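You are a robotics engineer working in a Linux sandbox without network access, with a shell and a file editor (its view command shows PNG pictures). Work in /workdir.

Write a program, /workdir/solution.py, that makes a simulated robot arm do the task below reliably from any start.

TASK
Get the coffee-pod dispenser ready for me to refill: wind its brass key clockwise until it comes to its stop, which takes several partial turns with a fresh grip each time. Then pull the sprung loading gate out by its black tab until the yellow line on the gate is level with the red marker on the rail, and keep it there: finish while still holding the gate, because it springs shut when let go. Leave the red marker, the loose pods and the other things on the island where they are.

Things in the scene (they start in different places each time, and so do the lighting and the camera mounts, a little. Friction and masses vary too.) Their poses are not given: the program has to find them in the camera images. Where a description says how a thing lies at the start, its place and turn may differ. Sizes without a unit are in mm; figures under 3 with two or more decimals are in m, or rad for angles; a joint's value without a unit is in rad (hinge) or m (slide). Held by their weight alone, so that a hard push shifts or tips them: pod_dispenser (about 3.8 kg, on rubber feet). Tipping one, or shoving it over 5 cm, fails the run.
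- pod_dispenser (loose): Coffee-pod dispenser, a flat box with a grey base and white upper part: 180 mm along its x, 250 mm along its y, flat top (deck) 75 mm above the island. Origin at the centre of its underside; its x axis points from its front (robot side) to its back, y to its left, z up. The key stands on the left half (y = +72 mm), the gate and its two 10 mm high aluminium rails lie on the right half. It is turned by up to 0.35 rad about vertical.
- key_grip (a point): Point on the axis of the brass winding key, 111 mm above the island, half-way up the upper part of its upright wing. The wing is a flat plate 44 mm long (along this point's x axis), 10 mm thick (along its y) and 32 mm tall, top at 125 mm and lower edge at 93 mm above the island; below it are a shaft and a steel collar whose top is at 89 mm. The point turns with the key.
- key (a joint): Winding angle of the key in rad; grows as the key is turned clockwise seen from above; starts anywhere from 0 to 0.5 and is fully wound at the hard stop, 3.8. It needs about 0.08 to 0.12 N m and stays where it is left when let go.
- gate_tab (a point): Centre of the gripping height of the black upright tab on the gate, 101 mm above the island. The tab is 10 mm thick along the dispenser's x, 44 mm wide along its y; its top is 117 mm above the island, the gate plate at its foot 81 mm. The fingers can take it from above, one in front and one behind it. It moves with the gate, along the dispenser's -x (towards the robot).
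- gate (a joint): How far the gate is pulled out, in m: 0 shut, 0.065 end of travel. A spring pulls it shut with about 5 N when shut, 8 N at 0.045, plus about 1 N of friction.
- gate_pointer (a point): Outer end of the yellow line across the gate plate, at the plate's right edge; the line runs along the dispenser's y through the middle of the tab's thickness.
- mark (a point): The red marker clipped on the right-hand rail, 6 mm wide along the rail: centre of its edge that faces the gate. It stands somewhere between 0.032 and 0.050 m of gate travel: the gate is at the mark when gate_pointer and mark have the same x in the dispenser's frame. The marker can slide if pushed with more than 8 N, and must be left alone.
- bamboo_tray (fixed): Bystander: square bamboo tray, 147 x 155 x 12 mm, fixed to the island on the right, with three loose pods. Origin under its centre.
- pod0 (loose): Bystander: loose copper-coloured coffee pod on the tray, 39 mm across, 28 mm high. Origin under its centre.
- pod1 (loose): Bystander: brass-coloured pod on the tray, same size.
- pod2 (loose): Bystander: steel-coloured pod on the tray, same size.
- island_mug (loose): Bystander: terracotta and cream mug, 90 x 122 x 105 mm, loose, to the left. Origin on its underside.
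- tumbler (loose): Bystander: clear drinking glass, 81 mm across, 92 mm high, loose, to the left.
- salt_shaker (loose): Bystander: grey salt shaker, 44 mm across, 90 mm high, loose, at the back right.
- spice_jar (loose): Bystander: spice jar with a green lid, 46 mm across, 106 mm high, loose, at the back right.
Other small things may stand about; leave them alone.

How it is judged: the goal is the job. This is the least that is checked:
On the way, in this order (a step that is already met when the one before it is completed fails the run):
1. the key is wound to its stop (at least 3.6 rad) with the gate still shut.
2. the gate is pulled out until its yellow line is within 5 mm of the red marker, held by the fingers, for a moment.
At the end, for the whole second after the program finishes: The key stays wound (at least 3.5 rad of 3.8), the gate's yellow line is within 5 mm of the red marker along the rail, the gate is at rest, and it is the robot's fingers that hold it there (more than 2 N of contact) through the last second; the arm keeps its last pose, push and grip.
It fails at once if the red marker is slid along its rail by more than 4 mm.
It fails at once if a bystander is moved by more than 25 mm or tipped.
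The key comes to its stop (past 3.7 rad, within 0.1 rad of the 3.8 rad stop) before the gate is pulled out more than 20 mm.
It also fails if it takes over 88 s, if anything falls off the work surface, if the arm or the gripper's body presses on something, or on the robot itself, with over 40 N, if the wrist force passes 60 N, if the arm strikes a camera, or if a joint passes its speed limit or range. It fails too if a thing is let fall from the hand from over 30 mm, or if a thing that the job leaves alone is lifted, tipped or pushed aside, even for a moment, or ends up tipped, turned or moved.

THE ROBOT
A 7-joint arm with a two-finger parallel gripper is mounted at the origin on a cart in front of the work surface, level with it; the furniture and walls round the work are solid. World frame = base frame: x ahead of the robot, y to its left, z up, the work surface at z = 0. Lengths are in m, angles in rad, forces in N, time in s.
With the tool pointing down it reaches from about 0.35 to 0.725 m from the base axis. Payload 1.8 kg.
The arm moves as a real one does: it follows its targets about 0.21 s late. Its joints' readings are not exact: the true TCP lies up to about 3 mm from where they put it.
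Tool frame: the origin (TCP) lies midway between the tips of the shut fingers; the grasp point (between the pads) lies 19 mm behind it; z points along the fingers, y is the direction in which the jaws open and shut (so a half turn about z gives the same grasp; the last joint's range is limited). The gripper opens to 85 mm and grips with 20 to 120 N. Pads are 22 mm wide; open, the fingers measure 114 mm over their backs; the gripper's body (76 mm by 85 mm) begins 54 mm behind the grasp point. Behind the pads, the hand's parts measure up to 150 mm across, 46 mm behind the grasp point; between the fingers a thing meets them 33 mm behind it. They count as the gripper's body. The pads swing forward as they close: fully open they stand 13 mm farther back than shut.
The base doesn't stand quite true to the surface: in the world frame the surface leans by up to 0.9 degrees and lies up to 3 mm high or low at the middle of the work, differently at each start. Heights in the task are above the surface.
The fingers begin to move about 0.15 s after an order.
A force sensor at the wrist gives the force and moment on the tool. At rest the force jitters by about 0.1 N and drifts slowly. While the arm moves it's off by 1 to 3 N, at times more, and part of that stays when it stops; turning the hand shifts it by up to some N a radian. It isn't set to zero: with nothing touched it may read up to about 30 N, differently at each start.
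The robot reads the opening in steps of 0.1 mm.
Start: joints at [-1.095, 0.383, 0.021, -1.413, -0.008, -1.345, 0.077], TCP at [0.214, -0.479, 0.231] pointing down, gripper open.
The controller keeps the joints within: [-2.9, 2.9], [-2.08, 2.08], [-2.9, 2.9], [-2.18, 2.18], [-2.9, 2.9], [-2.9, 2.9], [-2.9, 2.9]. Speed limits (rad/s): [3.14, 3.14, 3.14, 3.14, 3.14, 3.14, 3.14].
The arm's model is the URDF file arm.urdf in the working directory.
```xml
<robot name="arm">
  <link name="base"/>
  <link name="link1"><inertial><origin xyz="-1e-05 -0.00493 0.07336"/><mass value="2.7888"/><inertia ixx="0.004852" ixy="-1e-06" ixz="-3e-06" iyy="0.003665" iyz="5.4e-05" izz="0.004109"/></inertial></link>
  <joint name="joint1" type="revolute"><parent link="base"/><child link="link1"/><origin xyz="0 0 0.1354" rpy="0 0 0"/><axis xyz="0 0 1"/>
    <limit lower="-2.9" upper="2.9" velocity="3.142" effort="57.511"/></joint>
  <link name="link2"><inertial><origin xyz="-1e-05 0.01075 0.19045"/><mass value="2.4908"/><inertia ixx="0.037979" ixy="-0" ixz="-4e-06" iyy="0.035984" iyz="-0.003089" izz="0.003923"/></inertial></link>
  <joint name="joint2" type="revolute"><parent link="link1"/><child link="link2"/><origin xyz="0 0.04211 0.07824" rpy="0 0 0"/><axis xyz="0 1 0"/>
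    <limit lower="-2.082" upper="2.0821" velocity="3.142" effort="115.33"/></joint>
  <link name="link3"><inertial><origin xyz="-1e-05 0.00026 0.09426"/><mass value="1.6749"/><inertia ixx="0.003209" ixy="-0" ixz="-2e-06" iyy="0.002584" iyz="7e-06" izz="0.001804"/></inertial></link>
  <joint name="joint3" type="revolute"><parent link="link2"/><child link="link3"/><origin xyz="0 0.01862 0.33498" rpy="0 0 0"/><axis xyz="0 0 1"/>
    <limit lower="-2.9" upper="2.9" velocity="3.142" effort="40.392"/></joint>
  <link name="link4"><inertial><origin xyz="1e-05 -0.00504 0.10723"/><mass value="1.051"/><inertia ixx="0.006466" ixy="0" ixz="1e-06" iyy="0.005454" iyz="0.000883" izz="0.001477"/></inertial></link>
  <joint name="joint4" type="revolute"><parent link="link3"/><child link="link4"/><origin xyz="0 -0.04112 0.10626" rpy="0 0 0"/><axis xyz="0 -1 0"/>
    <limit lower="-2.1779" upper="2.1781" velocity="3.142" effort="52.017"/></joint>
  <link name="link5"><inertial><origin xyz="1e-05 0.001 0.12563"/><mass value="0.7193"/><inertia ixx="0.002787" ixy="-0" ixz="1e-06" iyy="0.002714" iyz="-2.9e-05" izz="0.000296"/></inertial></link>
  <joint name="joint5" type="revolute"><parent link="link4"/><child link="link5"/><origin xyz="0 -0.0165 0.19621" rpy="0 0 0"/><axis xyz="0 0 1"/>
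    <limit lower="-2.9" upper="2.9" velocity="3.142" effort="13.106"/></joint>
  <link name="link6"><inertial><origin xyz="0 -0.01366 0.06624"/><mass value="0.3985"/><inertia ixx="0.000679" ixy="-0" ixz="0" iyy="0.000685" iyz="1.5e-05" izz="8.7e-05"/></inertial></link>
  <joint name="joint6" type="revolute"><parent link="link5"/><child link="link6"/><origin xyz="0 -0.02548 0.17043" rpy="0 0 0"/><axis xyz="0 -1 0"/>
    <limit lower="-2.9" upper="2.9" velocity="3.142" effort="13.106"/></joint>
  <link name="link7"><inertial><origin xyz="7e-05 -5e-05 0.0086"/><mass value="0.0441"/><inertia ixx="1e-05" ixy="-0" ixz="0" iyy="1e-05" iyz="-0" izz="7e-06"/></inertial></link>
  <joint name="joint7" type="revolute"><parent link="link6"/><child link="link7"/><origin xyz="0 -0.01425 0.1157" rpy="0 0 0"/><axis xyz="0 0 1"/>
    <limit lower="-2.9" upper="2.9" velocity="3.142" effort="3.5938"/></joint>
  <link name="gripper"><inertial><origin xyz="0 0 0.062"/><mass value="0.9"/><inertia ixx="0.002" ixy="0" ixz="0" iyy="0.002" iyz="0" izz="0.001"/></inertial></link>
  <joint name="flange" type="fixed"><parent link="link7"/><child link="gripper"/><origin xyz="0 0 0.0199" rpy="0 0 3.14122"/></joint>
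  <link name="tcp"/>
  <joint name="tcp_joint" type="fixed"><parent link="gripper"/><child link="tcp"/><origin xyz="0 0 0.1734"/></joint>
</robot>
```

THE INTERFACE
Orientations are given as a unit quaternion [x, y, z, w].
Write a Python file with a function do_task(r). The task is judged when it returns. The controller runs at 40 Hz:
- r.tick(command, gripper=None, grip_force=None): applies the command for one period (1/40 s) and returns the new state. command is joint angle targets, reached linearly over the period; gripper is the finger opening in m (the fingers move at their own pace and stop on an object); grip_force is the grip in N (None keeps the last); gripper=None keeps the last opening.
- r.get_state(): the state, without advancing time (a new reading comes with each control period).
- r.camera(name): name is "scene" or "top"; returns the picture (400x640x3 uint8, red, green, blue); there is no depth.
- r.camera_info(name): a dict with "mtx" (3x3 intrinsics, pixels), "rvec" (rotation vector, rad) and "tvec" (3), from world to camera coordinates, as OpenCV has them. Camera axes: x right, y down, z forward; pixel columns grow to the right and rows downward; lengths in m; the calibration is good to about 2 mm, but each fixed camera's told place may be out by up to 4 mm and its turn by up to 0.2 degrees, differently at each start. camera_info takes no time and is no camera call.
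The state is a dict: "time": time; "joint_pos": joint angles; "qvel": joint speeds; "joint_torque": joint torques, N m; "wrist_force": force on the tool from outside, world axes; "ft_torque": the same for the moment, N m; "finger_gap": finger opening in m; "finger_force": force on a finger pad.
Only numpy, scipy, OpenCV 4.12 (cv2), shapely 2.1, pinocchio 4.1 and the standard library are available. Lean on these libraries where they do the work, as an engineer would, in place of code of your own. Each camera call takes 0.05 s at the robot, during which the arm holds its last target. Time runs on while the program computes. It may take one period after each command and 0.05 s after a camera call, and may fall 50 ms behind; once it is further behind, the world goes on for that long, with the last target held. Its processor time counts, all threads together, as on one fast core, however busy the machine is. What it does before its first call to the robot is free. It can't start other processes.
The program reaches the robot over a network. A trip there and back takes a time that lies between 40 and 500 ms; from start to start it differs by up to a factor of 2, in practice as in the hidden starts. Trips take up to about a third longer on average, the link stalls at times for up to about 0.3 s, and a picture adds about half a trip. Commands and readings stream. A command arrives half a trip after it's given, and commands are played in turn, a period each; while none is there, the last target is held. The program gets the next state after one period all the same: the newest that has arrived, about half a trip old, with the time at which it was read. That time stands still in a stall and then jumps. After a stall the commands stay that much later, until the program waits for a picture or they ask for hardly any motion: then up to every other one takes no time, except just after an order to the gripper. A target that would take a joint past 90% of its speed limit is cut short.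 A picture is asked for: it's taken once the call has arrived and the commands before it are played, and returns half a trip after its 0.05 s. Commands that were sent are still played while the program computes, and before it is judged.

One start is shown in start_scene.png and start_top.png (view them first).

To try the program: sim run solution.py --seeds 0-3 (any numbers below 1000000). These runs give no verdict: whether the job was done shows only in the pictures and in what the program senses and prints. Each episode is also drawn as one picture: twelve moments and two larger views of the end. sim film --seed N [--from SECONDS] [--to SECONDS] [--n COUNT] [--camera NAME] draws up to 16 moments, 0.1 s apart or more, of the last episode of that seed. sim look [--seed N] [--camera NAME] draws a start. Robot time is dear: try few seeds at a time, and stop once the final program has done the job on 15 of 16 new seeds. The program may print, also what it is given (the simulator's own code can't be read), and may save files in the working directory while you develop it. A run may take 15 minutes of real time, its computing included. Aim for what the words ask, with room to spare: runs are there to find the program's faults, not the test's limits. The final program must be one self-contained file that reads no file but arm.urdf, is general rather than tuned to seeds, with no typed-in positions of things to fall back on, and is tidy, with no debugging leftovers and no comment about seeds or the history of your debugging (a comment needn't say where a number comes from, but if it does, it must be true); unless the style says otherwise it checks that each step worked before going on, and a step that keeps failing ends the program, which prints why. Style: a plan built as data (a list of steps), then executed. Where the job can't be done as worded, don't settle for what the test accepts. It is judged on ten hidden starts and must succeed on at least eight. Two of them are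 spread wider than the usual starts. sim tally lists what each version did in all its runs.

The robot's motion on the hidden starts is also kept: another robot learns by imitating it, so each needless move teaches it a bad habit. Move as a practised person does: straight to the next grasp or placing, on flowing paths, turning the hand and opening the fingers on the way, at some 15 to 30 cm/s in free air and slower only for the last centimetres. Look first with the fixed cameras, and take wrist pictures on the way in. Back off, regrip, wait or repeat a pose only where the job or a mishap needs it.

View /workdir/start_scene.png

View /workdir/start_top.png

```bash
cd /workdir; ls -la; sim --help; cat arm.urdf | head -5; python3 -V; nproc
```

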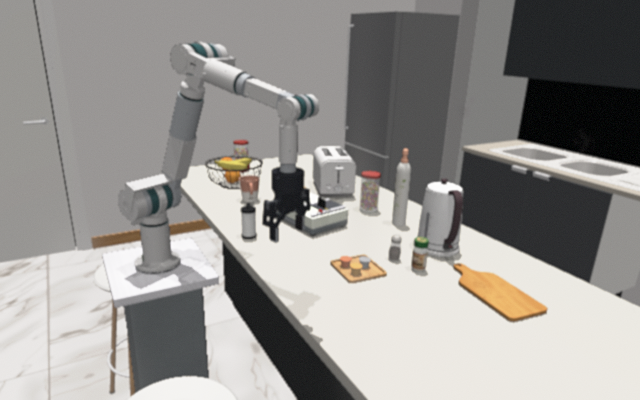

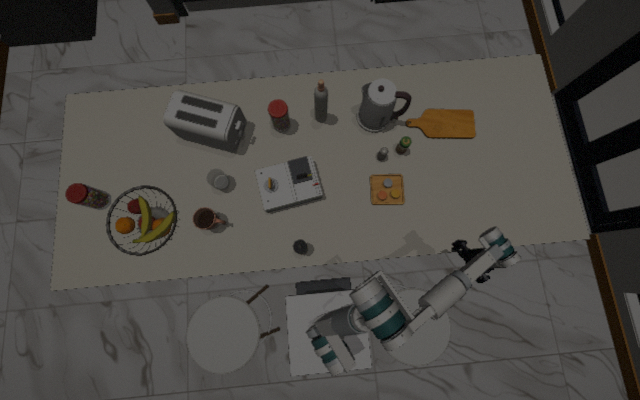

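```text
total 708
drwxr-xr-x  3 agent agent   4096 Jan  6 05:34 .
drwxr-xr-x 23 root  root    4096 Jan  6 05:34 ..
-rw-r--r--  1 agent agent   3451 Jan  1  1970 arm.urdf
drwxr-xr-x  2 agent agent   4096 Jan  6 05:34 pics
-rw-r--r--  1 agent agent 338627 Jan  1  1970 start_scene.png
-rw-r--r--  1 agent agent 368441 Jan  1  1970 start_top.png
usage: sim [-h] {run,look,film,tally} ...

positional arguments:
  {run,look,film,tally}

options:
  -h, --help            show this help message and exit
<robot name="arm">
  <link name="base"/>
  <link name="link1"><inertial><origin xyz="-1e-05 -0.00493 0.07336"/><mass value="2.7888"/><inertia ixx="0.004852" ixy="-1e-06" ixz="-3e-06" iyy="0.003665" iyz="5.4e-05" izz="0.004109"/></inertial></link>
  <joint name="joint1" type="revolute"><parent link="base"/><child link="link1"/><origin xyz="0 0 0.1354" rpy="0 0 0"/><axis xyz="0 0 1"/>
    <limit lower="-2.9" upper="2.9" velocity="3.142" effort="57.511"/></joint>
Python 3.13.15
4
```

```bash
cd /workdir; for c in run look film tally; do sim $c --help; done; ls pics; sim tally; python3 -c "
import cv2
for n,(x,y) in dict(top=(290,185),scene=(320,215)).items():
    im=cv2.imread(f'start_{n}.png');print(im.shape)
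    cv2.imwrite(f'/tmp/z_{n}.png',cv2.resize(im[y-40:y+40,x-50:x+50],None,fx=10,fy=10,interpolation=cv2.INTER_NEAREST))
"; python3 -c "import matplotlib"; pip list 2>/dev/null
```

View /tmp/z_top.png

View /tmp/z_scene.png

```text
usage: sim run [-h] [--seeds SEEDS] [--film] program

positional arguments:
  program

options:
  -h, --help     show this help message and exit
  --seeds SEEDS
  --film
usage: sim look [-h] [--seed SEED] [--camera CAMERA]

options:
  -h, --help       show this help message and exit
  --seed SEED
  --camera CAMERA
usage: sim film [-h] [--seed SEED] [--from START] [--to STOP] [--n N]
                [--camera CAMERA]

options:
  -h, --help       show this help message and exit
  --seed SEED
  --from START
  --to STOP
  --n N
  --camera CAMERA
usage: sim tally [-h] [program]

positional arguments:
  program

options:
  -h, --help  show this help message and exit
no runs yet
(400, 640, 3)
(400, 640, 3)
Traceback (most recent call last):
  File "<string>", line 1, in <module>
    import matplotlib
ModuleNotFoundError: No module named 'matplotlib'
```

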